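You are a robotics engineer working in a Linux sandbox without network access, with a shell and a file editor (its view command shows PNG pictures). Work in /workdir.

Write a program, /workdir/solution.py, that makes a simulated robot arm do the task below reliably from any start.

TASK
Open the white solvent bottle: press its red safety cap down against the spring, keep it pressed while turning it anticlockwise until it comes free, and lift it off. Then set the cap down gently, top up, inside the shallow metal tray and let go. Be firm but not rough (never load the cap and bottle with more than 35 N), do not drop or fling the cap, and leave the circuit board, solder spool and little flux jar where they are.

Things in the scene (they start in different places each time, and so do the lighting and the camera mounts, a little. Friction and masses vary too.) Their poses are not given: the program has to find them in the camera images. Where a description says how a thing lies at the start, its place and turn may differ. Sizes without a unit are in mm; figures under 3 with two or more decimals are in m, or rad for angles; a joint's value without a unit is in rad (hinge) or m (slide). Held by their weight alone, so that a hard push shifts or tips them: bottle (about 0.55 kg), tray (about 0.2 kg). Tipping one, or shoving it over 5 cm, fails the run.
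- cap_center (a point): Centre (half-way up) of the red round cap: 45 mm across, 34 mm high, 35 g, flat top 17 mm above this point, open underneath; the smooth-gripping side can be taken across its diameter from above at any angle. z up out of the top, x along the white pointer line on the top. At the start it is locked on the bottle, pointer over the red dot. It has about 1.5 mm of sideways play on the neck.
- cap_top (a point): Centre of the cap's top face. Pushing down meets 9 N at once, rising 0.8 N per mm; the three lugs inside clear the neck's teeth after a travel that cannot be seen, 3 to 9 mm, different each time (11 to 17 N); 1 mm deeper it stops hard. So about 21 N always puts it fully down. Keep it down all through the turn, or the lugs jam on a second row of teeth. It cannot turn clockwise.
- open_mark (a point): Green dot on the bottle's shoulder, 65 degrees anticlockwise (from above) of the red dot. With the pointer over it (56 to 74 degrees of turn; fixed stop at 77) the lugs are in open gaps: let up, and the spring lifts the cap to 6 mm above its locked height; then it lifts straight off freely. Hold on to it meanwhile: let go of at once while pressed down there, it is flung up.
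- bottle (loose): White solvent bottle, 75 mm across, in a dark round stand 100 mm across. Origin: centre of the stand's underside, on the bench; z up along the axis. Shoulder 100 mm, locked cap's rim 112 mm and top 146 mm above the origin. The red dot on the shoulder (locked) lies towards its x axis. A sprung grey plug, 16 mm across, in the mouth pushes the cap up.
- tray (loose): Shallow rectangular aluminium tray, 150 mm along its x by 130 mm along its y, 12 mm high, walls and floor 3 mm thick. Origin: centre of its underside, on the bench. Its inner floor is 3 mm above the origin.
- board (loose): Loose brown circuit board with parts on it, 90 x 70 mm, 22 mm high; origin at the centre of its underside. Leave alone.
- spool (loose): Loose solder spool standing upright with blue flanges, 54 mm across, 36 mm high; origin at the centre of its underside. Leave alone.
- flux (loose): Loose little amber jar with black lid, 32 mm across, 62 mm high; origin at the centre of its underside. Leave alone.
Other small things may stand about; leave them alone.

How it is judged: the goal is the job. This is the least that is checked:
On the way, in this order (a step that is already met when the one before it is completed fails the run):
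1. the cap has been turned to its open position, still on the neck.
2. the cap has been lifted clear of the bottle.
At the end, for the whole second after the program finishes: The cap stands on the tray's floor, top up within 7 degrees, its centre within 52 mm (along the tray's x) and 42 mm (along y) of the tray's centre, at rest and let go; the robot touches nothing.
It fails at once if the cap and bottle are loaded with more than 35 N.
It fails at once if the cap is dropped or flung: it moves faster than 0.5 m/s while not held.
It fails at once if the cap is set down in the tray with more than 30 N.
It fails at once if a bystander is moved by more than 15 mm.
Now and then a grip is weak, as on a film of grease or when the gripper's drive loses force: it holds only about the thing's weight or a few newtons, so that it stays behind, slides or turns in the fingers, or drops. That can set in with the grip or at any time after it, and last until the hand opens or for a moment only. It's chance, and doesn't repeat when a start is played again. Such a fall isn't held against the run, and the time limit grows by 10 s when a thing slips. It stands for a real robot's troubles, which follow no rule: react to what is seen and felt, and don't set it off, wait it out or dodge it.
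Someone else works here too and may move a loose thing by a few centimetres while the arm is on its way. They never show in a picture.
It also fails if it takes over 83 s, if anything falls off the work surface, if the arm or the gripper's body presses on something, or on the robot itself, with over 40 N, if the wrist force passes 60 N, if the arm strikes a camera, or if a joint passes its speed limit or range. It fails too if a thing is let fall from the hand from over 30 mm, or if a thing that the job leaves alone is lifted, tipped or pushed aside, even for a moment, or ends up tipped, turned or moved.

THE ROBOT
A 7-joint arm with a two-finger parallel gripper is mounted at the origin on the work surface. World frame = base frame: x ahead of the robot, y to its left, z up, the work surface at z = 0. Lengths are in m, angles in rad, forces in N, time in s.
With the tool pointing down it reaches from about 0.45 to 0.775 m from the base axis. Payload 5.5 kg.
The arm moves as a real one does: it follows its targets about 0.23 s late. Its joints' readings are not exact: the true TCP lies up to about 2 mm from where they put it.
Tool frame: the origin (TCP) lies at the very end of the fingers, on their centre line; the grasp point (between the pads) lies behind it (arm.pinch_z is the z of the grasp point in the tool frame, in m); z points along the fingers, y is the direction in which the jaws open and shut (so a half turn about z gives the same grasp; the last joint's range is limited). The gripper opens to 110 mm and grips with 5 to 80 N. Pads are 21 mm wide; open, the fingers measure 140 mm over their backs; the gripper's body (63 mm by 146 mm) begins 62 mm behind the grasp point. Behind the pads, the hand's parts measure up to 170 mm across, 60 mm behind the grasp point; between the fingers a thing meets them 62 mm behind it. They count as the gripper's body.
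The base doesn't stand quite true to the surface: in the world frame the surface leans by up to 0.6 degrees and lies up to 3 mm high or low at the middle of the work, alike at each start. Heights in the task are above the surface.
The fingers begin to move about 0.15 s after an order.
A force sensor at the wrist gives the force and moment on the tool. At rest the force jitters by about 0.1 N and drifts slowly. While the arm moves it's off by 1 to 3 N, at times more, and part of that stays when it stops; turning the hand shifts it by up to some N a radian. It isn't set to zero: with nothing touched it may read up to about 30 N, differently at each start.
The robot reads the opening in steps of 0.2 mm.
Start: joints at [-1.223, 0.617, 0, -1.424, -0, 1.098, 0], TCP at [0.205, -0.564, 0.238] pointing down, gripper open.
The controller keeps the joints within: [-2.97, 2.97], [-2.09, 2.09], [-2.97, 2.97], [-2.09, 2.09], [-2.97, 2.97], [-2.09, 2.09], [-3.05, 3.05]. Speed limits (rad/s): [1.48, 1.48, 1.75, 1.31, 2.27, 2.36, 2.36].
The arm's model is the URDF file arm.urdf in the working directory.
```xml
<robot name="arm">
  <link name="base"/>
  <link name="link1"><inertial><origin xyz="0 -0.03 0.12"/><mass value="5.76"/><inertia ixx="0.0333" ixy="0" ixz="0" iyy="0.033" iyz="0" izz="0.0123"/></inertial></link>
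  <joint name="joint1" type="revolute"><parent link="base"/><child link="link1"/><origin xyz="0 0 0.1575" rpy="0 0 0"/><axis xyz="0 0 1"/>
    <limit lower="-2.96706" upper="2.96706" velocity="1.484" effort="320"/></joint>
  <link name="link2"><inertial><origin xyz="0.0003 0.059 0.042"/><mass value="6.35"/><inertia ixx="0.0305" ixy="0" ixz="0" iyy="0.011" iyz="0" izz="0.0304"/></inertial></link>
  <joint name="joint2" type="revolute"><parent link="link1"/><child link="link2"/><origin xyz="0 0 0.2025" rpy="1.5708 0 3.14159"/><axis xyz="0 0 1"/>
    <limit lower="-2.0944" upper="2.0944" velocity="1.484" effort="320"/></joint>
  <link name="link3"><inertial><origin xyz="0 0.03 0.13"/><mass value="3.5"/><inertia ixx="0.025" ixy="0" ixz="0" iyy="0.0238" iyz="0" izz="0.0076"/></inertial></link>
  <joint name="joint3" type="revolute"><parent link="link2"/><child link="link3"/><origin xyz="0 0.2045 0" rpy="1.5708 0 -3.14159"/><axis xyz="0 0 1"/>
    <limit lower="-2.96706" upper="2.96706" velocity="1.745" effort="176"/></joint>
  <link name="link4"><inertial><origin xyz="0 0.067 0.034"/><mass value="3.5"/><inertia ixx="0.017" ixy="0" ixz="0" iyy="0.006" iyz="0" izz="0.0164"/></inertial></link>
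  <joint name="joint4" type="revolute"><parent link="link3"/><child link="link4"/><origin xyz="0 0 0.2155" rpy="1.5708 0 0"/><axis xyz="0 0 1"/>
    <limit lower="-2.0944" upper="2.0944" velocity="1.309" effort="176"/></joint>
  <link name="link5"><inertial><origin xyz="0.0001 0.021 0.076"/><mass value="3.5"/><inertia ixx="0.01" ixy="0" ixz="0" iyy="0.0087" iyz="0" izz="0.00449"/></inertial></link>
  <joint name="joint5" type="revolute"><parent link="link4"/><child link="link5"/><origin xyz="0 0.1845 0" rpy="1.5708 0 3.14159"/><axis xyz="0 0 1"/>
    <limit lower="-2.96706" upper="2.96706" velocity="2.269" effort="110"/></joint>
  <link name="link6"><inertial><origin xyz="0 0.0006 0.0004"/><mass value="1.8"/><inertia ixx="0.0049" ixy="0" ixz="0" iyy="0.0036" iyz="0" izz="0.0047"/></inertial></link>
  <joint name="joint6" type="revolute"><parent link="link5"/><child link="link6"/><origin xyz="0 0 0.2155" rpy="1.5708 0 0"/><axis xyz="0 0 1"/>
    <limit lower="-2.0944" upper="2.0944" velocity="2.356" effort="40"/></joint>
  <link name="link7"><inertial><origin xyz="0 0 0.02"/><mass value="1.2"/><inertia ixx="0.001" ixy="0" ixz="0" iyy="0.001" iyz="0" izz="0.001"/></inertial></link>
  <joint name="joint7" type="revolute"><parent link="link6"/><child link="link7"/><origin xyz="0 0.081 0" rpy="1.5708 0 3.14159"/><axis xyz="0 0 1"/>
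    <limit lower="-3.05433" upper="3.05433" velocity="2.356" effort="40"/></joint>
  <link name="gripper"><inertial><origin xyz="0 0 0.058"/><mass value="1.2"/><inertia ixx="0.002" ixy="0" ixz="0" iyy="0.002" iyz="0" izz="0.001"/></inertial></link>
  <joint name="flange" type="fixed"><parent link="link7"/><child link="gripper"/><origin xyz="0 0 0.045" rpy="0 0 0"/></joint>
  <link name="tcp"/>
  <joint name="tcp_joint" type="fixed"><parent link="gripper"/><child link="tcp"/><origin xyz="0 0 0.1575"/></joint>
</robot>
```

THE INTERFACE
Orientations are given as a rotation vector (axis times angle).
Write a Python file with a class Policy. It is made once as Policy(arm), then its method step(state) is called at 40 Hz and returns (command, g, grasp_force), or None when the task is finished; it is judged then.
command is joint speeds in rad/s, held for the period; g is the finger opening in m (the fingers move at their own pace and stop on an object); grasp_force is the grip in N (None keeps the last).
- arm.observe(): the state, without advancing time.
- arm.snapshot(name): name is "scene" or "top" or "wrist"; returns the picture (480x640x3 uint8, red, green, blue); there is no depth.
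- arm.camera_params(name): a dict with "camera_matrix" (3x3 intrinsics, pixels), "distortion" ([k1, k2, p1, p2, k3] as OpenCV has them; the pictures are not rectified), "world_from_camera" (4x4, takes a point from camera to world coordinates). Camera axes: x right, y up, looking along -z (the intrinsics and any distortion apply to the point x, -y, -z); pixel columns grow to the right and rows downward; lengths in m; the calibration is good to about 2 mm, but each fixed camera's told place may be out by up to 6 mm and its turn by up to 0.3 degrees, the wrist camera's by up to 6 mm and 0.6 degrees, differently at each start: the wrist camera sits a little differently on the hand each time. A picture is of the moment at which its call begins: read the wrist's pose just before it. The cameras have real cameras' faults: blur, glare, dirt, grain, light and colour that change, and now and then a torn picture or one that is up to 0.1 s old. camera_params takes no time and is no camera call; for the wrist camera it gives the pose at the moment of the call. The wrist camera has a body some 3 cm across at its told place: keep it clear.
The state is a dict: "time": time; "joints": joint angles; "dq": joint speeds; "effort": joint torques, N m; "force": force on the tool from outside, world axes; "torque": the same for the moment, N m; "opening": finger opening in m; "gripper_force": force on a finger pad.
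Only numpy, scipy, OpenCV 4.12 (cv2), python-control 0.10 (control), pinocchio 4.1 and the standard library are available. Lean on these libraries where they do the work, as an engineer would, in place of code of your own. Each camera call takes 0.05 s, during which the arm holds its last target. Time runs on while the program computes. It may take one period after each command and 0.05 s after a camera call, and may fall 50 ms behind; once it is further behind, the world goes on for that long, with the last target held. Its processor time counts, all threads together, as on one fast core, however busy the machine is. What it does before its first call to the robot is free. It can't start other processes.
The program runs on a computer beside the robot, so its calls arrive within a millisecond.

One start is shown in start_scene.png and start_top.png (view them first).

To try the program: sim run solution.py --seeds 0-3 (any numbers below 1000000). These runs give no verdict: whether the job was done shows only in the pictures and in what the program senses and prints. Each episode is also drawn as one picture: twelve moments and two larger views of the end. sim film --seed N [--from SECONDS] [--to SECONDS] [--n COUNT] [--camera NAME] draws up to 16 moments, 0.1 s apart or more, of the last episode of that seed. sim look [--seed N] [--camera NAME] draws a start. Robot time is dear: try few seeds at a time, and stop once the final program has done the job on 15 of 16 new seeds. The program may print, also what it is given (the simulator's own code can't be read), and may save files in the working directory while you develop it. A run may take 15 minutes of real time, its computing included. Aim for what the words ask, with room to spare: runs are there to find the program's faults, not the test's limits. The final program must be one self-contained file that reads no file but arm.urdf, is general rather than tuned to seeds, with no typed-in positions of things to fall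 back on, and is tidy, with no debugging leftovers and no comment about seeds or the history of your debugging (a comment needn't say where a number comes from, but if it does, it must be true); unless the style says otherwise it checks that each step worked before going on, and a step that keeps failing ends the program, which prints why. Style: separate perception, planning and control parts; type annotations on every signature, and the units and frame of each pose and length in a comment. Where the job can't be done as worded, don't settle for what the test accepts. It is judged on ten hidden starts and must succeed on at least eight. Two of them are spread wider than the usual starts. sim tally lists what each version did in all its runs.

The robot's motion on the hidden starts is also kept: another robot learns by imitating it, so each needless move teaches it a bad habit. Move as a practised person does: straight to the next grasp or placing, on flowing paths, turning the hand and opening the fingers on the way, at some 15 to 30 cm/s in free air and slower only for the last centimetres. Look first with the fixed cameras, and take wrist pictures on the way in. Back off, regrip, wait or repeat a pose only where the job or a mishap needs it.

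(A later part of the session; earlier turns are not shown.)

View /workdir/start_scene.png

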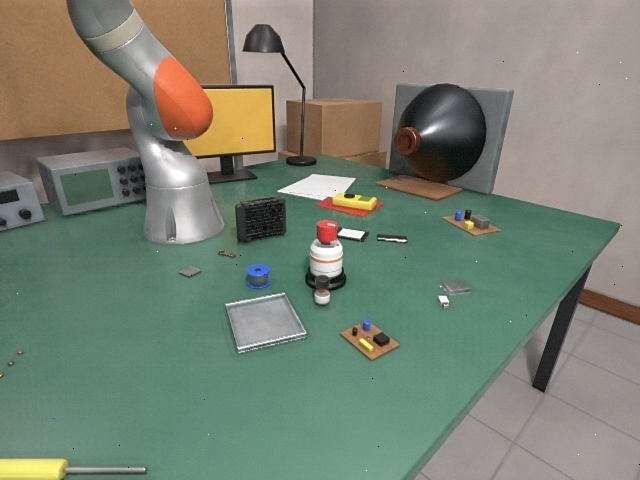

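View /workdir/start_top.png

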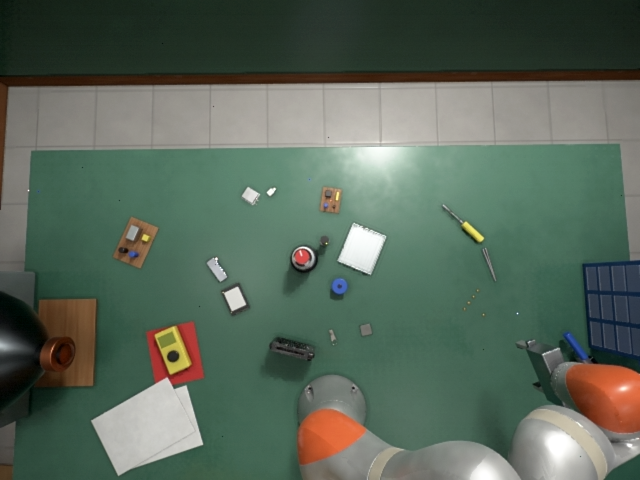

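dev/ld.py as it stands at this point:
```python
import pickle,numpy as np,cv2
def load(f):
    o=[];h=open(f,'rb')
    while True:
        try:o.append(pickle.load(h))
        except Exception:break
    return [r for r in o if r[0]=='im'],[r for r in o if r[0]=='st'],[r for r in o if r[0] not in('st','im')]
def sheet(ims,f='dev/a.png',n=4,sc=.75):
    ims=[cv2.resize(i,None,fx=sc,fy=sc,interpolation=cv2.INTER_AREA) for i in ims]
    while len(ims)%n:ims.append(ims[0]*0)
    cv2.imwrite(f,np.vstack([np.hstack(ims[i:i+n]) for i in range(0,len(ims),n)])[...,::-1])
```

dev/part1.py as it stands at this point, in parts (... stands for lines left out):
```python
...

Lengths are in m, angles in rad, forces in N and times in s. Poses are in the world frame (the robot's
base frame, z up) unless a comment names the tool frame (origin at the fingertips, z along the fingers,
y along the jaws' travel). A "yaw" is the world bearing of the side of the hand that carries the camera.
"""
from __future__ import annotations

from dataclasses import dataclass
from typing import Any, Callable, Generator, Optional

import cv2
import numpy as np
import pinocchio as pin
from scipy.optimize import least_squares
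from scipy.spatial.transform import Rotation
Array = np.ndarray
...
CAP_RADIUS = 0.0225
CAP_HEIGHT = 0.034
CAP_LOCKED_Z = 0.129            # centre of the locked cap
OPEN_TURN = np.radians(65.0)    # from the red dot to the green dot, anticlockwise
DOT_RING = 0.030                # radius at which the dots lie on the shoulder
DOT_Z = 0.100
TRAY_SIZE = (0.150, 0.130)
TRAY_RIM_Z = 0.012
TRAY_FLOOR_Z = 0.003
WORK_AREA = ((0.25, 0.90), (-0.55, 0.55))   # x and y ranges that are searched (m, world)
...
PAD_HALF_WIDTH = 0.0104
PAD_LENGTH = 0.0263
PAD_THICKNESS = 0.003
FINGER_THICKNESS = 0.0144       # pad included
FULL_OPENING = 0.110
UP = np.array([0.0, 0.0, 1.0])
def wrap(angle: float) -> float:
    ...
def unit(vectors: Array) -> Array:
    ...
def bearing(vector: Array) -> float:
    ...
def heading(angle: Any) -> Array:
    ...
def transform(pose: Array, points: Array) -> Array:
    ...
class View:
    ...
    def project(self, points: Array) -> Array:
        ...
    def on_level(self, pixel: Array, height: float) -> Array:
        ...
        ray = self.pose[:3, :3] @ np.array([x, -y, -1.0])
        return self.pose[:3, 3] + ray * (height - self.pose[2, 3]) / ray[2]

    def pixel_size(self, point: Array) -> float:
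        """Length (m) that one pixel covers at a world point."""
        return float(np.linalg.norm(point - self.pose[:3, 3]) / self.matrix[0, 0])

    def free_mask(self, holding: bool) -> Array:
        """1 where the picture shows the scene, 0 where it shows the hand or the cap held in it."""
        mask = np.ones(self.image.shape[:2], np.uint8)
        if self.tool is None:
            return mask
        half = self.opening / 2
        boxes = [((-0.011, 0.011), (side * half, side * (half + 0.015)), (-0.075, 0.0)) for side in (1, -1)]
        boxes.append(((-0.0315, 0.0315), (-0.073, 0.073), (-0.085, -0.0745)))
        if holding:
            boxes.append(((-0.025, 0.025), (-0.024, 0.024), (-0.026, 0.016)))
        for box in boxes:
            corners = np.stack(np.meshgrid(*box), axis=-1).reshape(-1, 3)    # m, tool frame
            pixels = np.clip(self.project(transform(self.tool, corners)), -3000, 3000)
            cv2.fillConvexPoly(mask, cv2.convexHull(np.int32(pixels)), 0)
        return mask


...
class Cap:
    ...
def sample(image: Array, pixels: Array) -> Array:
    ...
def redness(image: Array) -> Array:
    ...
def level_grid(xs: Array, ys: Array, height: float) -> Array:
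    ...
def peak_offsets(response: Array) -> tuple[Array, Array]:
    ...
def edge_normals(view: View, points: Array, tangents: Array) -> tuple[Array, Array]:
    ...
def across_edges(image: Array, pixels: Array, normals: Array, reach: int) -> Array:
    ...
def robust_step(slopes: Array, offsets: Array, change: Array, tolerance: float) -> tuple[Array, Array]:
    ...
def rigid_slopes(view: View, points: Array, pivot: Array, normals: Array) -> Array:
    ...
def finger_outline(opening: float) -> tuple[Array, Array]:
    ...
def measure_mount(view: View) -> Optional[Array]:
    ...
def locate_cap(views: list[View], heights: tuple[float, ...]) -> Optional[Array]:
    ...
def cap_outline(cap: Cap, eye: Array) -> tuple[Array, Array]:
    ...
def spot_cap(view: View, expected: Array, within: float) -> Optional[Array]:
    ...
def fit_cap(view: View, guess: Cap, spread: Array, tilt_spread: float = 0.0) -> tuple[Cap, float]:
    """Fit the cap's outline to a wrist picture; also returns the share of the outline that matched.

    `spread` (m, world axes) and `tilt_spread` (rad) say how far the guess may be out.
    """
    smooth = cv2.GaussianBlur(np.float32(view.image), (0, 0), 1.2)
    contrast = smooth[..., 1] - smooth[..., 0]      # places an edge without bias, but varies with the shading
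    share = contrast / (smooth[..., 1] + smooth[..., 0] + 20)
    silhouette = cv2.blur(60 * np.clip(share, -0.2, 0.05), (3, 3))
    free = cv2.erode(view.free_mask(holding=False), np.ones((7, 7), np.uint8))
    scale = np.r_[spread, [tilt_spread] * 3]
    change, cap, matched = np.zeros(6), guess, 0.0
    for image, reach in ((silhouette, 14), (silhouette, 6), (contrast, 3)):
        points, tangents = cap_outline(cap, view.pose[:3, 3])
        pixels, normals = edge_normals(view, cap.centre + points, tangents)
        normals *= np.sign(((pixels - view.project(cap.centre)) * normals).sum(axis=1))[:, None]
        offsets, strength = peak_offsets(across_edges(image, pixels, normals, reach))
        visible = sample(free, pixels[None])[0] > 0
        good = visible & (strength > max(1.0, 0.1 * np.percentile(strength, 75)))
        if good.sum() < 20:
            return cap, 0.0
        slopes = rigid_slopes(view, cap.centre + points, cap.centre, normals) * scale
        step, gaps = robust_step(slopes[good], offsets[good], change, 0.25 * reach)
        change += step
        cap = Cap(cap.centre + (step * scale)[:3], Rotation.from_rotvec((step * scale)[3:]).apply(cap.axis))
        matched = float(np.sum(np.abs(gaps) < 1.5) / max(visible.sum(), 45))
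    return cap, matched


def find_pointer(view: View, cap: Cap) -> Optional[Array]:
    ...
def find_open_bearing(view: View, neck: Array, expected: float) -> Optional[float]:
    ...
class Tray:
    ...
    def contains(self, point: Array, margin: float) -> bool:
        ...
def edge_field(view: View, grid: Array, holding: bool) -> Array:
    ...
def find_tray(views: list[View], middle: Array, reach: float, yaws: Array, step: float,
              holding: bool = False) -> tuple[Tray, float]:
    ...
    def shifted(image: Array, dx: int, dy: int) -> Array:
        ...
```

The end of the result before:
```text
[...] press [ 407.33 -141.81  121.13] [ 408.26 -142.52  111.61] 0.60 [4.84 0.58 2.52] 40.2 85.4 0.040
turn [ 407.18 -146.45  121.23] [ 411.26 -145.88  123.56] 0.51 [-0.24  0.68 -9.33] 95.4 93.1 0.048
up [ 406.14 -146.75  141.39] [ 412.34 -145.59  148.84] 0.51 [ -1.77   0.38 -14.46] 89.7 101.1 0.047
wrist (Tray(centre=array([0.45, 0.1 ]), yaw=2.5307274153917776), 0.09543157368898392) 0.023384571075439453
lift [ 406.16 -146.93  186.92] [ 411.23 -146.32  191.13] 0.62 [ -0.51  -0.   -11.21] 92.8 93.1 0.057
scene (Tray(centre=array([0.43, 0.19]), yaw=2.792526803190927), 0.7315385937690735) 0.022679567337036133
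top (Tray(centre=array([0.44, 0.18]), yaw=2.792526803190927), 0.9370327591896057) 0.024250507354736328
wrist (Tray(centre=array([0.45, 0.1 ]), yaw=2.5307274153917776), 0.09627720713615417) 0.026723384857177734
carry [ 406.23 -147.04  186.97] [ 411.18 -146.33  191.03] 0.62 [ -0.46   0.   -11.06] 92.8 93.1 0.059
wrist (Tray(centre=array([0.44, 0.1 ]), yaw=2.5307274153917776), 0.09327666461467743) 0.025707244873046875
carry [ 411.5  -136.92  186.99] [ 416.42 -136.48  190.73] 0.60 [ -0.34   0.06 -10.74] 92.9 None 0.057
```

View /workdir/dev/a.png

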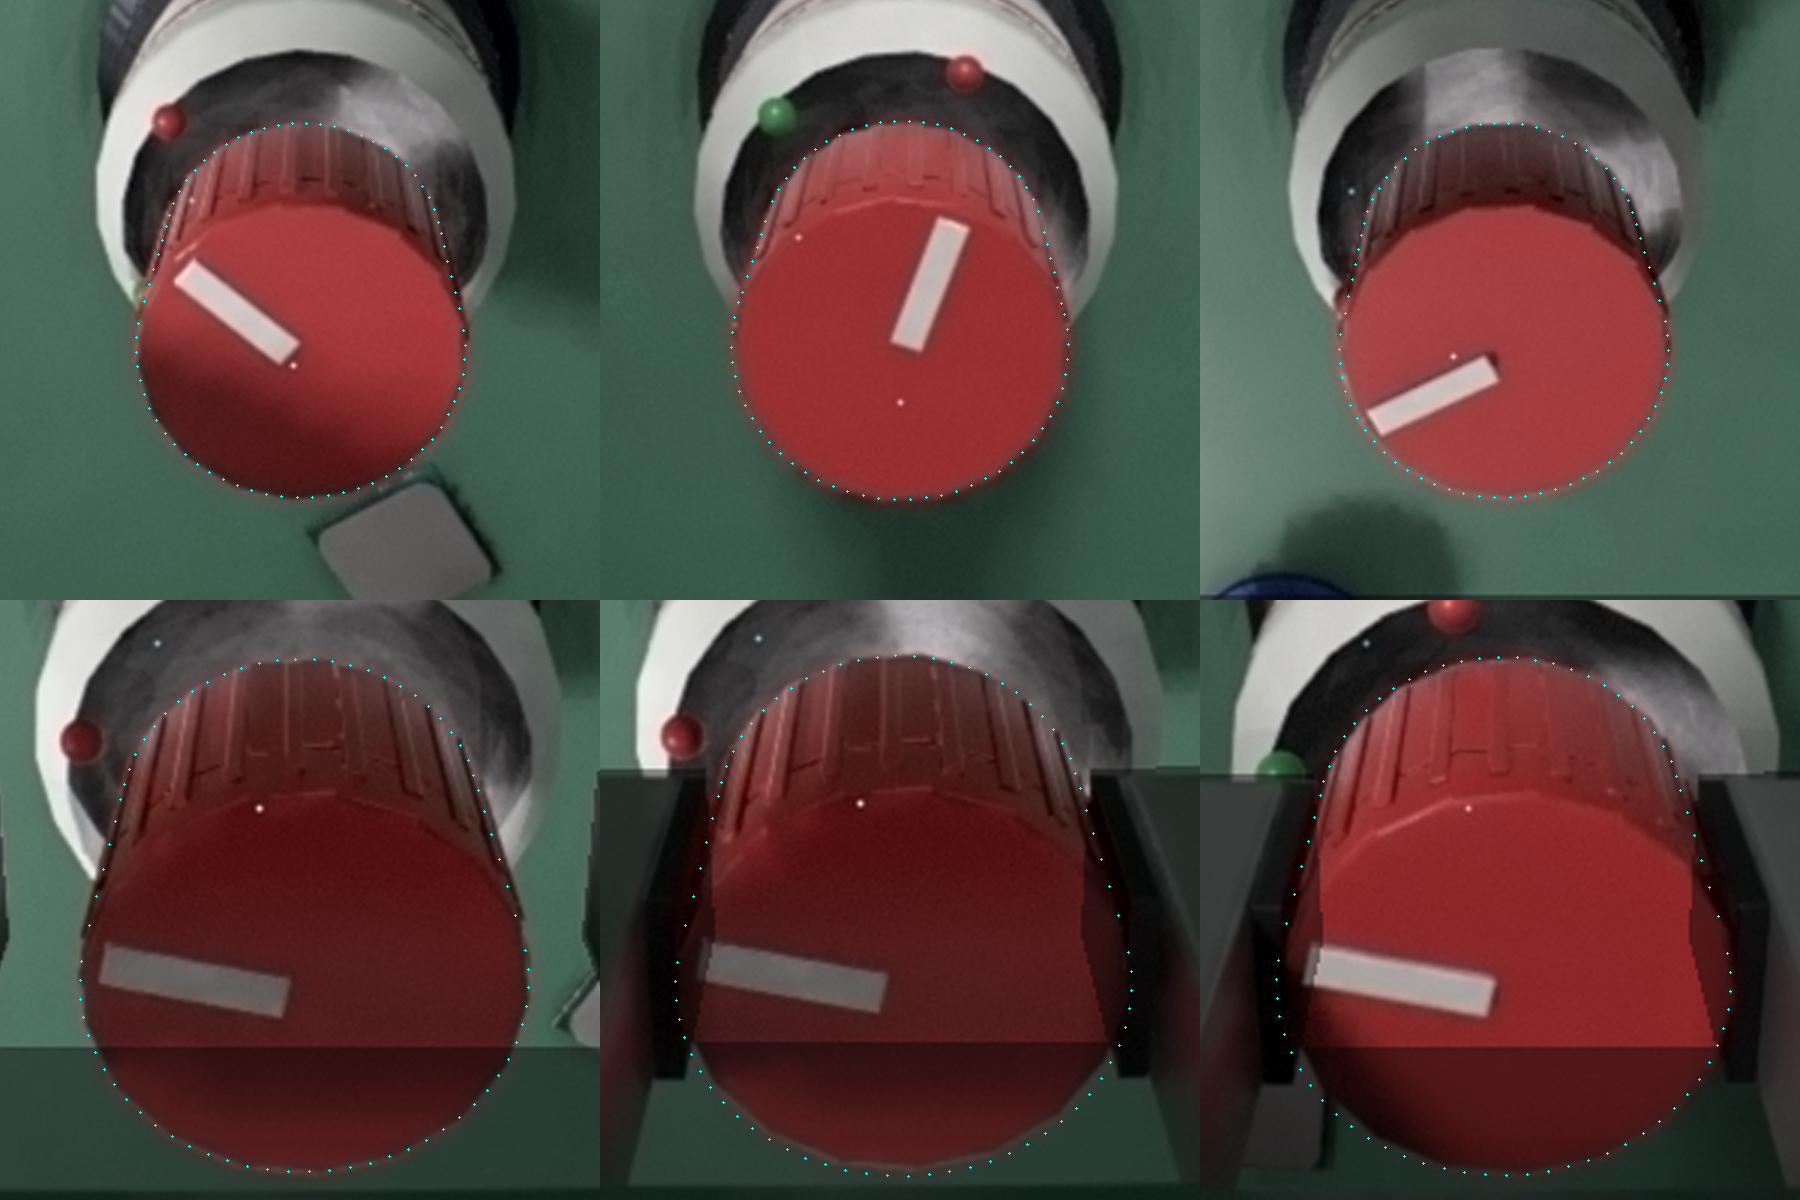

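```bash
cd /workdir; python3 - <<'E'
s=open('dev/part1.py').read()
s=s.replace('((-0.0315, 0.0315), (-0.073, 0.073), (-0.085, -0.0745))','((-0.019, 0.019), (-0.073, 0.073), (-0.095, -0.0745))')
s=s.replace('''    def free_mask(''','''    def around(self, point: Array, radius: float) -> View:
        """The part of the picture that shows things within `radius` (m) of a world point (m)."""
        size, half = np.array(self.image.shape[1::-1]), 1.3 * radius / self.pixel_size(point) + 16
        low = np.int32(np.clip(self.project(point) - half, 0, size - 16))
        high = np.int32(np.clip(self.project(point) + half, low + 16, size))
        matrix = self.matrix.copy()
        matrix[:2, 2] -= low
        return replace(self, image=self.image[low[1]:high[1], low[0]:high[0]], matrix=matrix)

    def free_mask(''')
s=s.replace('import dataclass','import dataclass, replace')
s=s.replace('    smooth = cv2.GaussianBlur(np.float32(view.image), (0, 0), 1.2)','    view = view.around(guess.centre, 0.032)\n    smooth = cv2.GaussianBlur(np.float32(view.image), (0, 0), 1.2)')
open('dev/part1.py','w').write(s)
E
python3 dev/t1.py dev/e570455.pkl | tail -32
cat > dev/part2.py <<'E'


# ======================================================================================================
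# Planning
# ======================================================================================================

GRIP_DEPTH = 0.006          # m; the fingertips go this far below the cap's centre
APPROACH_OPENING = 0.072    # m
NECK_TOP_Z = 0.150          # m above the bench, with the sprung plug
CLUTTER_TOP_Z = 0.065       # m above the bench; the tallest small thing
INNER_REACH = 0.45          # m from the base axis; paths bend round this circle
WRIST_RANGE = 2.6           # rad; largest yaw to either side of the arm's own bearing


def tool_rotation(yaw: float) -> Array:
    """World from tool rotation with the fingers down and the camera towards `yaw` (rad)."""
    return Rotation.from_euler("yz", [np.pi, yaw]).as_matrix()


class Kinematics:
    def __init__(self) -> None:
        self.model = pin.buildModelFromUrdf("arm.urdf")
        self.data = self.model.createData()
        self.frame = self.model.getFrameId("tcp")

    def tool_pose(self, joints: Array) -> Array:
        """4x4, world from tool (m)."""
        pin.framesForwardKinematics(self.model, self.data, joints)
        return self.data.oMf[self.frame].homogeneous.copy()

    def solve(self, joints: Array, position: Array, rotation: Array) -> Array:
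        """Joints (rad) near the given ones that reach a tool pose (m, world), with the elbow kept upright."""
        joints, moving = joints.copy(), [0, 1, 3, 4, 5, 6]
        for _ in range(3):
            pose = self.tool_pose(joints)
            error = np.r_[position - pose[:3, 3], pin.log3(rotation @ pose[:3, :3].T)]
            jacobian = pin.computeFrameJacobian(self.model, self.data, joints, self.frame,
                                                pin.LOCAL_WORLD_ALIGNED)[:, moving]
            joints[moving] += np.linalg.solve(jacobian.T @ jacobian + 1e-5 * np.eye(6), jacobian.T @ error)
        return np.clip(joints, self.model.lowerPositionLimit + 0.02, self.model.upperPositionLimit - 0.02)


def closing_speed(gap: float, top_speed: float, braking: float) -> float:
    """Signed speed that closes a signed gap and comes smoothly to rest (m or rad, and per s)."""
    ease = 0.1 * braking
    return float(np.sign(gap) * min(top_speed, np.sqrt(2 * braking * abs(gap) + ease ** 2) - ease))


def level_course(position: Array, goal: Array) -> Array:
    """Unit x-y direction towards the goal (m, world): straight, but bent round the arm's inner reach."""
    course, outward = unit(goal[:2] - position[:2]), unit(position[:2])
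    room = np.linalg.norm(position[:2]) - min(INNER_REACH, np.linalg.norm(goal[:2]) - 0.01)
    excess = -course @ outward - np.sqrt(max(room, 0.0) / 0.15)
    return unit(course + max(excess, 0.0) * outward)


def grasp_clearance(gap: float) -> float:
    """Height (m) to keep above the grasp while `gap` (m) to the side of it: a funnel that ends upright."""
    return float(np.interp(gap, [0.004, 0.009, 0.04, 0.25], [0.0, 0.040, 0.055, 0.115]))


def carry_height(tray_gap: float, bottle_gap: float) -> float:
    """Height (m) of the carried cap's rim above the bench, at the given level distances (m) from both."""
    to_tray = np.interp(tray_gap, [0.006, 0.025, 0.045, 0.30], [0.0, 0.04, CLUTTER_TOP_Z + 0.02, NECK_TOP_Z + 0.02])
    return float(max(to_tray, NECK_TOP_Z + 0.015 if bottle_gap < 0.085 else 0.0))


def hand_clearance(position: Array, yaw: float, bottle: Array) -> float:
    """Level gap (m) between the bottle and the body and camera of a low hand at `position` (m, world)."""
    ahead, aside = (bottle - position) @ heading(yaw), (bottle - position) @ heading(yaw + np.pi / 2)
    body = np.hypot(max(abs(ahead) - 0.032, 0.0), max(abs(aside) - 0.085, 0.0))
    return float(min(body, np.hypot(ahead - 0.08, aside) - 0.02) - 0.0375)


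def choose_yaw(position: Array, wished: float, penalty: Callable[[float], float]) -> float:
    """The yaw (rad) within the wrist's range at `position` (m, world) with least penalty plus turning."""
    yaws = wished + np.radians(np.arange(-360, 361, 10))
    yaws = yaws[np.abs(yaws - bearing(position)) < WRIST_RANGE]
    return float(min(yaws, key=lambda yaw: penalty(yaw) + abs(yaw - wished)))


def bottle_penalty(position: Array, yaw: float, bottle: Array) -> float:
    return 300 * max(0.0, 0.03 - hand_clearance(position, yaw, bottle))


# ======================================================================================================
# Control
# ======================================================================================================

PERIOD = 0.025
TRAVEL_SPEED = 0.28     # m/s
PICTURE_INTERVAL = 0.2  # s
FIRM_GRIP = 45.0        # N
LIGHT_GRIP = 6.0        # N; the cap gives way in the fingers before it is pressed hard on the tray
PRESS_LIMIT = 21.0      # N; always puts the cap fully down
MAX_GRASPS = 6

Steps = Generator[None, None, Any]      # a skill: yields once per control period


class Mishap(Exception):
    """A step did not work, and a new grasp may put it right."""


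class Failure(Exception):
    """The job cannot be finished."""


class Hand:
    """Turns smooth tool motions into joint speeds, and keeps the latest readings."""

    def __init__(self, kinematics: Kinematics, state: dict) -> None:
        self.kinematics = kinematics
        self.joint_target = state["joints"].copy()
        pose = kinematics.tool_pose(self.joint_target)
        self.target = pose[:3, 3].copy()    # m, world
        self.yaw = bearing(-pose[:3, 0])    # rad
        self.velocity = np.zeros(3)         # m/s, world
        self.yaw_rate = 0.0                 # rad/s
        self.opening, self.grip = FULL_OPENING, FIRM_GRIP    # as ordered (m, N)
        self.time = state["time"]
        self.wrenches: deque[Array] = deque(maxlen=14)       # N and N m, world axes, oldest first
        self.zero = np.zeros(6)
        self.read(state)

    def read(self, state: dict) -> None:
        self.state = state
        self.dt = float(np.clip(state["time"] - self.time, PERIOD, 4 * PERIOD))
        self.time = state["time"]
        self.pose = self.kinematics.tool_pose(state["joints"])    # 4x4, world from tool (m)
        self.position = self.pose[:3, 3]
        self.wrenches.append(np.r_[state["force"], state["torque"]])

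    def tare(self) -> None:
        self.zero = np.mean(list(self.wrenches)[-5:], axis=0)

    @property
    def wrench(self) -> Array:
        """Force (N) and moment (N m) on the tool since the last tare, world axes."""
        return self.wrenches[-1] - self.zero

    @property
    def jolt(self) -> float:
        """Rise (N) of the upward force over the last quarter second; drift does not show in it."""
        return float(self.wrenches[-1][2] - np.median([w[2] for w in list(self.wrenches)[:8]]))

    @property
    def yaw_lag(self) -> float:
        """Turn (rad) that the hand has yet to make to meet its target."""
        return wrap(self.yaw - bearing(-self.pose[:3, 0]))

    def drive(self, velocity: Array, yaw_rate: float = 0.0) -> None:
        """Move the target for one step at a velocity (m/s, world) and yaw rate (rad/s), easing into both."""
        change = velocity - self.velocity
        self.velocity += change * min(1.0, 0.9 * self.dt / (np.linalg.norm(change) + 1e-9))
        self.yaw_rate += float(np.clip(yaw_rate - self.yaw_rate, -4 * self.dt, 4 * self.dt))
        self.target += self.velocity * self.dt
        self.yaw += self.yaw_rate * self.dt

    def steer(self, goal: Array, yaw: float, climb_speed: float = 0.18) -> None:
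        """One step towards a goal (m, world) and yaw (rad), rising or sinking at up to `climb_speed` (m/s)."""
        level = level_course(self.target, goal) * closing_speed(self.gap_to(goal), TRAVEL_SPEED, 0.5)
        velocity = np.r_[level, closing_speed(goal[2] - self.target[2], climb_speed, 0.5)]
        velocity *= min(1.0, TRAVEL_SPEED / (np.linalg.norm(velocity) + 1e-9))
        self.drive(velocity, closing_speed(yaw - self.yaw, 1.1, 2.5))

    def gap_to(self, point: Array) -> float:
        """Level distance (m) from the target to a world point."""
        return float(np.linalg.norm(point[:2] - self.target[:2]))

    def halt(self) -> None:
        """Stop sinking or rising at once: give up the travel that the lagging arm has yet to make."""
        self.target[2] = self.position[2]
        self.velocity[:] = 0.0

    def command(self) -> tuple[Array, float, float]:
        wanted = self.kinematics.solve(self.joint_target, self.target, tool_rotation(self.yaw))
        speeds = (wanted - self.joint_target) / PERIOD
        speeds /= max(1.0, np.max(np.abs(speeds) / (0.85 * self.kinematics.model.velocityLimit)))
        self.joint_target += speeds * PERIOD
        return speeds, self.opening, self.grip


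class Cameras:
    """Takes pictures, and keeps the wrist camera's measured mount."""

    def __init__(self, arm: Any, kinematics: Kinematics) -> None:
        self.arm, self.kinematics = arm, kinematics
        self.mounts: list[Array] = []   # 4x4, tool from camera (m)
        self.last_time = -np.inf

    def fixed(self, name: str) -> View:
        params = self.arm.camera_params(name)
        return View(self.arm.snapshot(name), params["camera_matrix"], params["distortion"],
                    params["world_from_camera"])

    def wrist(self, calibrated: bool = True) -> View:
        state = self.arm.observe()
        view = replace(self.fixed("wrist"), tool=self.kinematics.tool_pose(state["joints"]), opening=state["opening"])
        self.last_time = state["time"]
        if calibrated and self.mounts:
            shift = np.array([mount[:3, 3] for mount in self.mounts])
            view.pose = view.tool @ self.mounts[np.linalg.norm(shift[:, None] - shift, axis=2).sum(axis=1).argmin()]
        return view

    def calibrate(self) -> None:
        mount = measure_mount(self.wrist(calibrated=False))
        if mount is not None:
            self.mounts.append(mount)

    def due(self, time: float) -> bool:
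        return time - self.last_time >= PICTURE_INTERVAL


class Job:
    """The steps of the job, and what is known about the things."""

    def __init__(self, hand: Hand, cameras: Cameras) -> None:
        self.hand, self.cameras = hand, cameras
        self.cap = Cap(np.zeros(3), UP)
        self.tray = Tray(np.zeros(2), 0.0)
        self.neck = np.zeros(3)                     # m, world: centre of the cap when locked
        self.bench = 0.0                            # m, world z of the bench
        self.open_bearing: Optional[float] = None   # rad, world: where the pointer must point
        self.held = np.zeros(3)                     # m, tool frame: centre of the gripped cap
        self.on_bottle = True

    def run(self) -> Steps:
        self.survey()
        yaw = bearing(self.cap.centre) - OPEN_TURN / 2
        for _ in range(MAX_GRASPS):
            try:
                yield from self.reach_cap(yaw)
                yield from self.grip_cap()
                if self.on_bottle:
                    yield from self.unlock()
                yield from self.lift_cap()
                yield from self.carry()
                yield from self.set_down()
                yield from self.withdraw()
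                return
            except Mishap as mishap:
                print(f"{self.hand.time:.1f} s: {mishap}")
            yield from self.let_go()
            yield from self.find_cap_again()
            if self.cap_is_placed():
                return
            yaw = self.regrasp_yaw()
        raise Failure(f"the cap is not in the tray after {MAX_GRASPS} grasps")

    # ---- Looking ----

    def survey(self) -> None:
        """Find the cap and the tray with the fixed cameras."""
        for _ in range(4):
            views = [self.cameras.fixed("top"), self.cameras.fixed("scene")]
            centre = locate_cap(views, (CAP_LOCKED_Z + 0.006,))
            self.tray, score = find_tray(views, np.mean(WORK_AREA, axis=1), 0.46, np.radians(np.arange(0, 90, 5)), 0.004)
            if centre is not None and score > 0.35:
                self.cap = Cap(np.r_[centre[:2], CAP_LOCKED_Z], UP)
                self.neck = self.cap.centre
                return
        raise Failure("the fixed cameras do not show " + ("the cap" if centre is None else "the tray"))

    def sight_cap(self, view: View) -> Optional[Cap]:
        """The standing cap in a wrist picture, if it is seen whole near where it is expected."""
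        centre = spot_cap(view, self.cap.centre, 0.09)
        if centre is None:
            return None
        cap, matched = fit_cap(view, Cap(centre, self.cap.axis), np.array([0.01, 0.01, 0.003]))
        return cap if matched > 0.6 else None

    def sight_held_cap(self, view: View) -> Optional[Cap]:
        """The cap between the fingers; it may have slid along them."""
        for slide in (0.0, 0.012, -0.012):
            guess = Cap(transform(view.tool, self.held + [0, 0, slide]), UP)
            cap, matched = fit_cap(view, guess, np.array([0.0005, 0.0005, 0.01]))
            if matched > 0.55:
                return cap
        return None

    def track_tray(self) -> bool:
        """Update the tray's pose from the wrist camera or, failing that, the scene camera."""
        yaws = self.tray.yaw + np.radians(np.arange(-20, 21, 5))
        for look in (self.cameras.wrist, lambda: self.cameras.fixed("scene")):
            tray, score = find_tray([look()], self.tray.centre, 0.07, yaws, 0.0025, holding=True)
            if score > 0.42:
                if np.linalg.norm(tray.centre - self.tray.centre) > 0.008:
                    self.tray = tray
                return True
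        return False

    def turn_left_to_do(self) -> Optional[float]:
        """Turn (rad, anticlockwise) from the gripped cap's pointer to the green dot; None if not seen."""
        for _ in range(3):
            view = self.cameras.wrist()
            cap = self.sight_held_cap(view)
            pointer = None if cap is None else find_pointer(view, cap)
            if pointer is None:
                continue
            if self.open_bearing is None:
                self.open_bearing = bearing(pointer) + OPEN_TURN
            seen = find_open_bearing(view, np.r_[cap.centre[:2], self.neck[2]], self.open_bearing)
            if seen is not None:
                self.open_bearing = seen
            return wrap(self.open_bearing - bearing(pointer))
        return None

    # ---- Taking the cap ----

    def reach_cap(self, yaw: float) -> Steps:
        """Travel to the cap and sink round it, correcting the aim from wrist pictures on the way."""
        hand, cameras = self.hand, self.cameras
        sightings: deque[Array] = deque(maxlen=3)   # m, world
        close_looks = misses = 0
        deadline = hand.time + 14.0
        while hand.time < deadline:
            goal = self.cap.centre - UP * GRIP_DEPTH
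            gap = float(np.linalg.norm(goal[:2] - hand.position[:2]))
            height = hand.position[2] - goal[2]
            if cameras.due(hand.time):
                if len(cameras.mounts) < 3 and hand.opening == FULL_OPENING:
                    cameras.calibrate()
                elif gap < 0.22:
                    cap = self.sight_cap(cameras.wrist())
                    misses = misses + 1 if cap is None and gap < 0.03 else 0
                    if cap is not None:
                        sightings.append(cap.centre)
                        self.cap = Cap(np.median(sightings, axis=0), cap.axis)
                        close_looks += height < 0.03
            if gap < 0.12:
                hand.opening = APPROACH_OPENING
            if misses > 6:
                raise Mishap("the wrist camera does not show the cap")
            if height < 0.04 and hand.jolt > 6.0:
                hand.halt()
                raise Mishap("a finger touched something on the way down")
            if close_looks >= 2 and gap < 0.0008 and abs(height) < 0.0015:
                return
            doubt = np.linalg.norm(sightings[-1][:2] - goal[:2]) if len(sightings) > 1 else 0.01
            above = grasp_clearance(max(hand.gap_to(goal), gap / 2, doubt))
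            hand.steer(goal + UP * above, yaw, 0.06 if hand.target[2] - goal[2] < 0.035 else 0.18)
            yield
        raise Mishap("the hand did not settle round the cap")

    def holds_cap(self) -> bool:
        return abs(self.hand.state["opening"] - 2 * CAP_RADIUS) < 0.004

    def grip_cap(self) -> Steps:
        hand = self.hand
        hand.opening, hand.grip = 0.034, FIRM_GRIP
        start = hand.time
        while hand.time - start < 0.4:
            if hand.time - start < 0.14:
                hand.tare()
            hand.drive(np.zeros(3))
            yield
        if not self.holds_cap():
            raise Mishap("the fingers did not close on the cap")
        self.held = transform(np.linalg.inv(hand.pose), self.cap.centre) * [1, 0, 1]
        if self.open_bearing is None:
            self.neck = self.cap.centre
            self.bench = self.neck[2] - CAP_LOCKED_Z

    # ---- Opening the bottle ----

    def yield_sideways(self) -> Array:
        """Level velocity (m/s, world) that eases the side load on the bottle."""
        force = self.hand.wrench[:2]
        return 0.0002 * unit(force) * np.clip(np.linalg.norm(force) - 1.5, 0.0, 8.0)

    def unlock(self) -> Steps:
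        """Press the cap down and turn it until its pointer is over the green dot."""
        fresh = self.open_bearing is None
        turn = self.turn_left_to_do()
        if turn is None:
            raise Mishap("the cap's pointer is not to be seen")
        if not fresh and self.cap.centre[2] - self.neck[2] > 0.004 and abs(turn) < np.radians(12):
            return
        force = yield from self.press(0.003 if fresh else 0.0)
        for _ in range(3):
            yield from self.turn(turn, force)
            turn = self.turn_left_to_do()
            if turn is None:
                raise Mishap("the cap's pointer is not to be seen after the turn")
            turn -= self.hand.yaw_lag
            if abs(turn) < np.radians(5):
                return
        raise Mishap("the cap does not follow the hand's turn")

    def press(self, free_travel: float) -> Steps:
        """Press to the hard stop, briskly for the first `free_travel` (m); returns the force (N) to keep up."""
        hand = self.hand
        start, peak = hand.position[2], 0.0
        while True:
            depth, force = start - hand.position[2], hand.wrench[2]
            peak = max(peak, force)
            if force > PRESS_LIMIT or (force - hand.jolt > 8.0 and hand.jolt > 2.5 and depth > free_travel):
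                hand.halt()
                return min(PRESS_LIMIT, force - hand.jolt + 4.0)
            if depth > 0.0125 or force < peak - 4.0 or (depth > 0.0025 and force < 5.0):
                hand.halt()
                raise Mishap("the cap slid in the fingers while being pressed")
            brisk = start - hand.target[2] < free_travel
            speed = 0.009 if brisk else np.interp(force, [12.0, 17.0], [0.003, 0.002])
            hand.drive(np.r_[self.yield_sideways(), -speed])
            yield

    def turn(self, angle: float, force: float) -> Steps:
        """Turn the cap through `angle` (rad, anticlockwise), keeping `force` (N) on it."""
        hand = self.hand
        goal = hand.yaw + angle
        while abs(goal - hand.yaw + hand.yaw_lag) > np.radians(2):
            jammed = abs(hand.wrench[5]) > 0.3
            if jammed or hand.wrench[2] < force - 8.0:
                hand.yaw, hand.yaw_rate = hand.yaw - hand.yaw_lag, 0.0
                raise Mishap("the cap jammed in the turn" if jammed else "the cap slid in the fingers in the turn")
            hand.drive(np.r_[self.yield_sideways(), 0.00004 * (hand.wrench[2] - force)],
                       closing_speed(goal - hand.yaw, 0.9, 2.5))
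            yield

    # ---- Moving the cap to the tray ----

    def rim_height(self, tool_z: float) -> float:
        """Height (m) of the held cap's rim above the bench when the fingertips are at world z `tool_z` (m)."""
        return tool_z - self.held[2] - CAP_HEIGHT / 2 - self.bench

    def check_hold(self) -> None:
        if not self.holds_cap():
            raise Mishap("the cap slipped out of the fingers")

    def lift_cap(self) -> Steps:
        """Let the spring up and lift the cap straight clear, stopping if the bottle comes with it."""
        hand = self.hand
        clear = NECK_TOP_Z + 0.008 if self.on_bottle else CLUTTER_TOP_Z
        while self.rim_height(hand.target[2]) < clear:
            self.check_hold()
            rise = hand.position[2] - self.held[2] - self.neck[2]
            engaged = self.on_bottle and rise < 0.004
            if engaged and hand.wrench[2] < -3.5:
                hand.halt()
                raise Mishap("the cap is not free of the neck")
            hand.drive(np.r_[self.yield_sideways() * engaged, 0.025 if engaged else 0.12])
            yield

    def carry(self) -> Steps:
        """Carry the cap to just above the tray's floor, following the tray if it is moved."""
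        hand = self.hand
        yaw, seen_at, deadline = hand.yaw, -np.inf, hand.time + 12.0
        while hand.time < deadline:
            self.check_hold()
            goal = np.r_[self.tray.centre, 0.0]
            gap, rim = hand.gap_to(goal), self.rim_height(hand.position[2])
            if gap < 0.2 and self.cameras.due(hand.time) and self.track_tray():
                seen_at = hand.time
            yaw = choose_yaw(goal, yaw, lambda trial: bottle_penalty(goal, trial, self.neck))
            floor = carry_height(gap + 0.05 * abs(yaw - hand.yaw), hand.gap_to(self.neck))
            if floor < 0.01 and self.rim_height(hand.target[2]) < 0.02:
                return
            goal[2] = floor - self.rim_height(0.0)
            hand.steer(goal, yaw)
            yield
        raise Failure("the tray cannot be reached")

    def set_down(self) -> Steps:
        """Lower the cap, lightly held, until the tray's floor is felt."""
        hand = self.hand
        hand.grip = LIGHT_GRIP
        while True:
            self.check_hold()
            above = self.rim_height(hand.position[2]) - TRAY_FLOOR_Z
            if above < 0.012 and hand.jolt > 2.5:
                hand.halt()
                return
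            if above < -0.009:
                hand.halt()
                raise Mishap("the tray's floor was not felt")
            ahead = self.rim_height(hand.target[2]) - TRAY_FLOOR_Z
            hand.drive(-UP * np.interp(ahead, [0.006, 0.016], [0.005, 0.08]))
            yield

    def release(self) -> Steps:
        hand = self.hand
        hand.opening = APPROACH_OPENING
        deadline = hand.time + 1.0
        while hand.state["opening"] < 0.056 and hand.time < deadline:
            hand.drive(np.zeros(3))
            yield

    def rise_to(self, height: float) -> Steps:
        """Straight up until the fingertips are at world z `height` (m)."""
        hand = self.hand
        goal = np.r_[hand.target[:2], height]
        while hand.position[2] < height - 0.003:
            hand.steer(goal, hand.yaw)
            yield

    def withdraw(self) -> Steps:
        """Let go, rise clear and check that the cap stands in the tray."""
        self.cap, self.on_bottle = Cap(transform(self.hand.pose, self.held), UP), False
        yield from self.release()
        yield from self.rise_to(self.hand.position[2] + 0.06)
        for _ in range(3):
            cap = self.sight_cap(self.cameras.wrist())
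            if cap is not None:
                self.cap = cap
                if self.cap_is_placed():
                    return
        raise Mishap("the cap does not stand in the tray")

    def cap_is_placed(self) -> bool:
        height = self.cap.centre[2] - CAP_HEIGHT / 2 - TRAY_FLOOR_Z - self.bench
        return self.tray.contains(self.cap.centre, 0.030) and abs(height) < 0.012 and self.cap.axis[2] > 0.99

    # ---- After a mishap ----

    def let_go(self) -> Steps:
        """Ease off the spring, so that the cap is not flung, and open the fingers."""
        hand = self.hand
        deadline = hand.time + 2.5
        while self.on_bottle and self.holds_cap() and abs(hand.wrench[2]) > 2.0 and hand.time < deadline:
            hand.drive(UP * np.clip(0.0012 * hand.wrench[2], -0.004, 0.012))
            yield
        hand.halt()
        yield from self.release()

    def find_cap_again(self) -> Steps:
        hand = self.hand
        for _ in range(3):
            if self.on_bottle:
                cap = self.sight_cap(self.cameras.wrist())
                if cap is not None:
                    self.cap = cap
                    return
        raise Failure("lost")
        yield

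    def regrasp_yaw(self) -> float:
        return self.hand.yaw


class Policy:
    def __init__(self, arm: Any) -> None:
        self.arm = arm
        self.kinematics = Kinematics()
        self.hand: Optional[Hand] = None
        self.steps: Optional[Steps] = None
        robust_step(np.eye(2), np.ones(2), np.zeros(2), 1.0)    # loads the solver before the clock runs

    def step(self, state: dict) -> Optional[tuple[Array, float, float]]:
        if self.hand is None:
            self.hand = Hand(self.kinematics, state)
            self.steps = Job(self.hand, Cameras(self.arm, self.kinematics)).run()
        self.hand.read(state)
        try:
            next(self.steps)
        except StopIteration:
            print(f"{state['time']:.1f} s: the cap stands in the tray")
            return None
        except Failure as failure:
            print(f"{state['time']:.1f} s: giving up: {failure}")
            return None
        return self.hand.command()
E
sed -i 's/^from dataclasses/from collections import deque\nfrom dataclasses/' dev/part1.py
cat dev/part1.py dev/part2.py > solution.py
cat > dev/logtail.py <<'E'


import pickle as _pk, random as _rd, time as _tm
_Base = Policy
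class _Arm:
    def __init__(s, arm, pol): s.a, s.p = arm, pol
    def observe(s): return s.a.observe()
    def camera_params(s, n): return s.a.camera_params(n)
    def snapshot(s, n):
        st = s.a.observe(); p = s.a.camera_params(n); im = s.a.snapshot(n)
        s.p.w(('im', n, s.p.tag, st, p, im, s.p.kinematics.tool_pose(st['joints']))); return im
class Policy(_Base):
    def __init__(s, arm):
        s.name = f'dev/r{_rd.SystemRandom().randrange(10**6)}.pkl'; print(s.name); s.out = open(s.name, 'wb'); s.tag = ''
        super().__init__(_Arm(arm, s))
    def w(s, r): _pk.dump(r, s.out); s.out.flush()
    def step(s, st):
        r = super().step(st); g = s.steps
        if r is None: return r
        job = g.gi_frame.f_locals['self']
        while g.gi_yieldfrom is not None: g = g.gi_yieldfrom
        s.tag = g.gi_code.co_name; h = s.hand
        r = _inject(s, job, st, r)
        s.w(('st', s.tag, st, np.r_[h.target, h.yaw], h.joint_target, h.pose, r[1], h.wrench, job.cap.centre, job.tray.centre, job.held, job.bench, job.open_bearing))
        return r
def _inject(s, job, st, r): return r
E
cat > dev/go.sh <<'E'
cat solution.py dev/logtail.py $2 > logged.py; sim run logged.py --seeds $1 | tee -a dev/runs.log
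E
cat > dev/sm.py <<'E'
import sys;sys.path.insert(0,'dev')
from ld import *
import itertools
np.set_printoptions(precision=1,suppress=True,linewidth=200)
for f in sys.argv[1:]:
  if not f.endswith('pkl'):continue
  I,S,_=load(f);print(f,len(I),'pics')
  for tag,g in itertools.groupby(S,lambda s:s[1]):
    g=list(g);W=np.array([s[7] for s in g]);e=g[-1]
    print(' %-10s %5.2f-%5.2f'%(tag,g[0][2]['time'],e[2]['time']),'tcp',e[5][:3,3]*1e3,'Fz %.1f..%.1f Fxy %.1f Tz %.2f'%(W[:,2].min(),W[:,2].max(),np.hypot(W[:,0],W[:,1]).max(),abs(W[:,5]).max()),'cap',e[8]*1e3,'tray',e[9]*1e3,'held',e[10]*1e3)
  for tag in sys.argv[1:]:
    for s in [s for s in S if s[1]==tag][::2]:print(tag,'%.3f'%s[2]['time'],np.round(s[3][:3]*1e3,2).tolist(),np.round(s[5][:3,3]*1e3,2).tolist(),'%.1f'%np.degrees(s[3][3]),s[7][:3],'%.2f'%s[7][5],'%.1f %.1f'%(s[2]['opening']*1e3,s[2]['gripper_force']))
E
bash dev/go.sh 0-1
```

```text
cal [ 409.47 -145.77  129.  ] [ 410.2  -146.84  128.  ] 1.00 [  4.41   3.87 112.01] 29.5 93.5 0.035
cal [ 408.32 -145.13  129.  ] [ 409.89 -146.53  128.64] 1.00 [ 4.8   4.06 41.41] 29.9 93.4 0.034
cal [ 409.19 -148.68  129.  ] [ 410.72 -147.06  130.55] 1.00 [-2.2   4.98 39.45] 27.6 93.0 0.033
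cal [ 410.47 -141.85  129.  ] [ 411.   -145.96  128.99] 0.87 [ 6.08 -1.89 41.02] 30.6 None 0.033
down [ 410.47 -141.85  129.  ] [ 410.98 -146.02  129.1 ] 0.86 [ 6.02 -1.91 40.9 ] 30.5 None 0.030
down [ 410.57 -141.97  129.  ] [ 410.92 -145.8   128.78] 0.87 [ 6.16 -1.84 40.11] 30.4 None 0.030
down [ 410.21 -142.14  129.  ] [ 410.8  -145.96  129.23] 0.88 [ 5.27 -1.09 32.18] 30.6 None 0.034
down [ 409.09 -141.98  129.  ] [ 410.51 -145.89  129.34] 0.92 [ 3.98 -0.27 19.33] 30.5 None 0.035
down [ 408.21 -141.96  129.  ] [ 410.22 -145.95  129.59] 0.91 [2.35 0.01 5.47] 30.0 93.8 0.036
down [ 407.11 -142.51  129.  ] [ 410.07 -146.21  129.96] 0.95 [ 0.64 -0.34 -7.94] 30.9 94.6 0.036
grip [ 407.62 -142.44  129.  ] [ 410.22 -145.89  129.84] 0.96 [ 0.78 -0.03 -7.84] 30.9 94.1 0.034
press [ 407.33 -141.81  121.13] [ 410.44 -146.    122.08] 0.96 [ 0.78 -0.07 -7.95] 31.1 93.5 0.032
turn [ 407.18 -146.45  121.23] [ 411.16 -146.47  122.8 ] 1.00 [ 0.02  0.14 -8.57] 96.3 94.1 0.033
up [ 406.14 -146.75  141.39] [ 409.96 -146.75  142.  ] 0.94 [ 0.84 -0.06 -7.61] 96.0 93.3 0.035
wrist (Tray(centre=array([0.45, 0.1 ]), yaw=2.5307274153917776), 0.09543157368898392) 0.012291193008422852
lift [ 406.16 -146.93  186.92] [ 409.99 -146.74  187.57] 1.00 [ 0.8  -0.07 -7.64] 96.0 92.7 0.022
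scene (Tray(centre=array([0.43, 0.19]), yaw=2.792526803190927), 0.7315385937690735) 0.010787248611450195
top (Tray(centre=array([0.44, 0.18]), yaw=2.792526803190927), 0.9370327591896057) 0.0161440372467041
wrist (Tray(centre=array([0.45, 0.1 ]), yaw=2.5307274153917776), 0.09627720713615417) 0.02126622200012207
carry [ 406.23 -147.04  186.97] [ 409.99 -146.76  187.58] 0.98 [ 0.81 -0.09 -7.61] 96.1 92.8 0.039
wrist (Tray(centre=array([0.44, 0.1 ]), yaw=2.5307274153917776), 0.09327666461467743) 0.022525787353515625
carry [ 411.5  -136.92  186.99] [ 415.39 -136.85  187.71] 0.98 [ 0.76 -0.01 -7.72] 95.9 None 0.032
wrist (Tray(centre=array([0.44, 0.17]), yaw=2.792526803190927), 0.3178340494632721) 0.01394510269165039
carry [440.72 -84.37 187.03] [444.64 -84.06 187.97] 1.00 [ 0.56 -0.04 -7.94] 96.1 None 0.033
wrist (Tray(centre=array([0.43, 0.21]), yaw=2.792526803190927), 0.5431227087974548) 0.01917862892150879
carry [485.17  -2.52 187.09] [489.26  -2.22 188.06] 1.00 [ 0.5  -0.07 -7.98] 96.4 None 0.030
wrist (Tray(centre=array([0.43, 0.21]), yaw=2.792526803190927), 0.7956581711769104) 0.014767885208129883
carry [529.71  80.78 187.1 ] [533.78  81.14 187.94] 0.96 [ 0.59 -0.12 -7.84] 96.4 None 0.023
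wrist (Tray(centre=array([0.43, 0.21]), yaw=2.792526803190927), 0.4433998167514801) 0.012712955474853516
carry [565.12 149.47 186.98] [569.25 149.58 187.66] 1.00 [ 0.74 -0.1  -7.68] 96.0 None 0.024
scene (Tray(centre=array([0.42, 0.21]), yaw=2.792526803190927), 0.7226793169975281) 0.01080632209777832
top (Tray(centre=array([0.46, 0.18]), yaw=4.625122517784973), 0.2550404369831085) 0.009713888168334961
seed 0: ran (15.03 s, 0.08 s of it while the program computed)
  peaks (forces smoothed over 0.04 s; joint_speed as a share of its limit): {'wrist_N': 20.05, 'joint_speed': 0.42}
  printed:
    dev/r367895.pkl
    13.7 s: the cap stands in the tray
seed 1: ran (15.88 s, 0.06 s of it while the program computed)
  peaks (forces smoothed over 0.04 s; joint_speed as a share of its limit): {'wrist_N': 19.28, 'joint_speed': 0.38}
  printed:
    dev/r131353.pkl
    14.5 s: the cap stands in the tray
seed 0 drawn, picture: /workdir/pics/film_5_0.png
seed 1 drawn, picture: /workdir/pics/film_5_1.png
2 run
```

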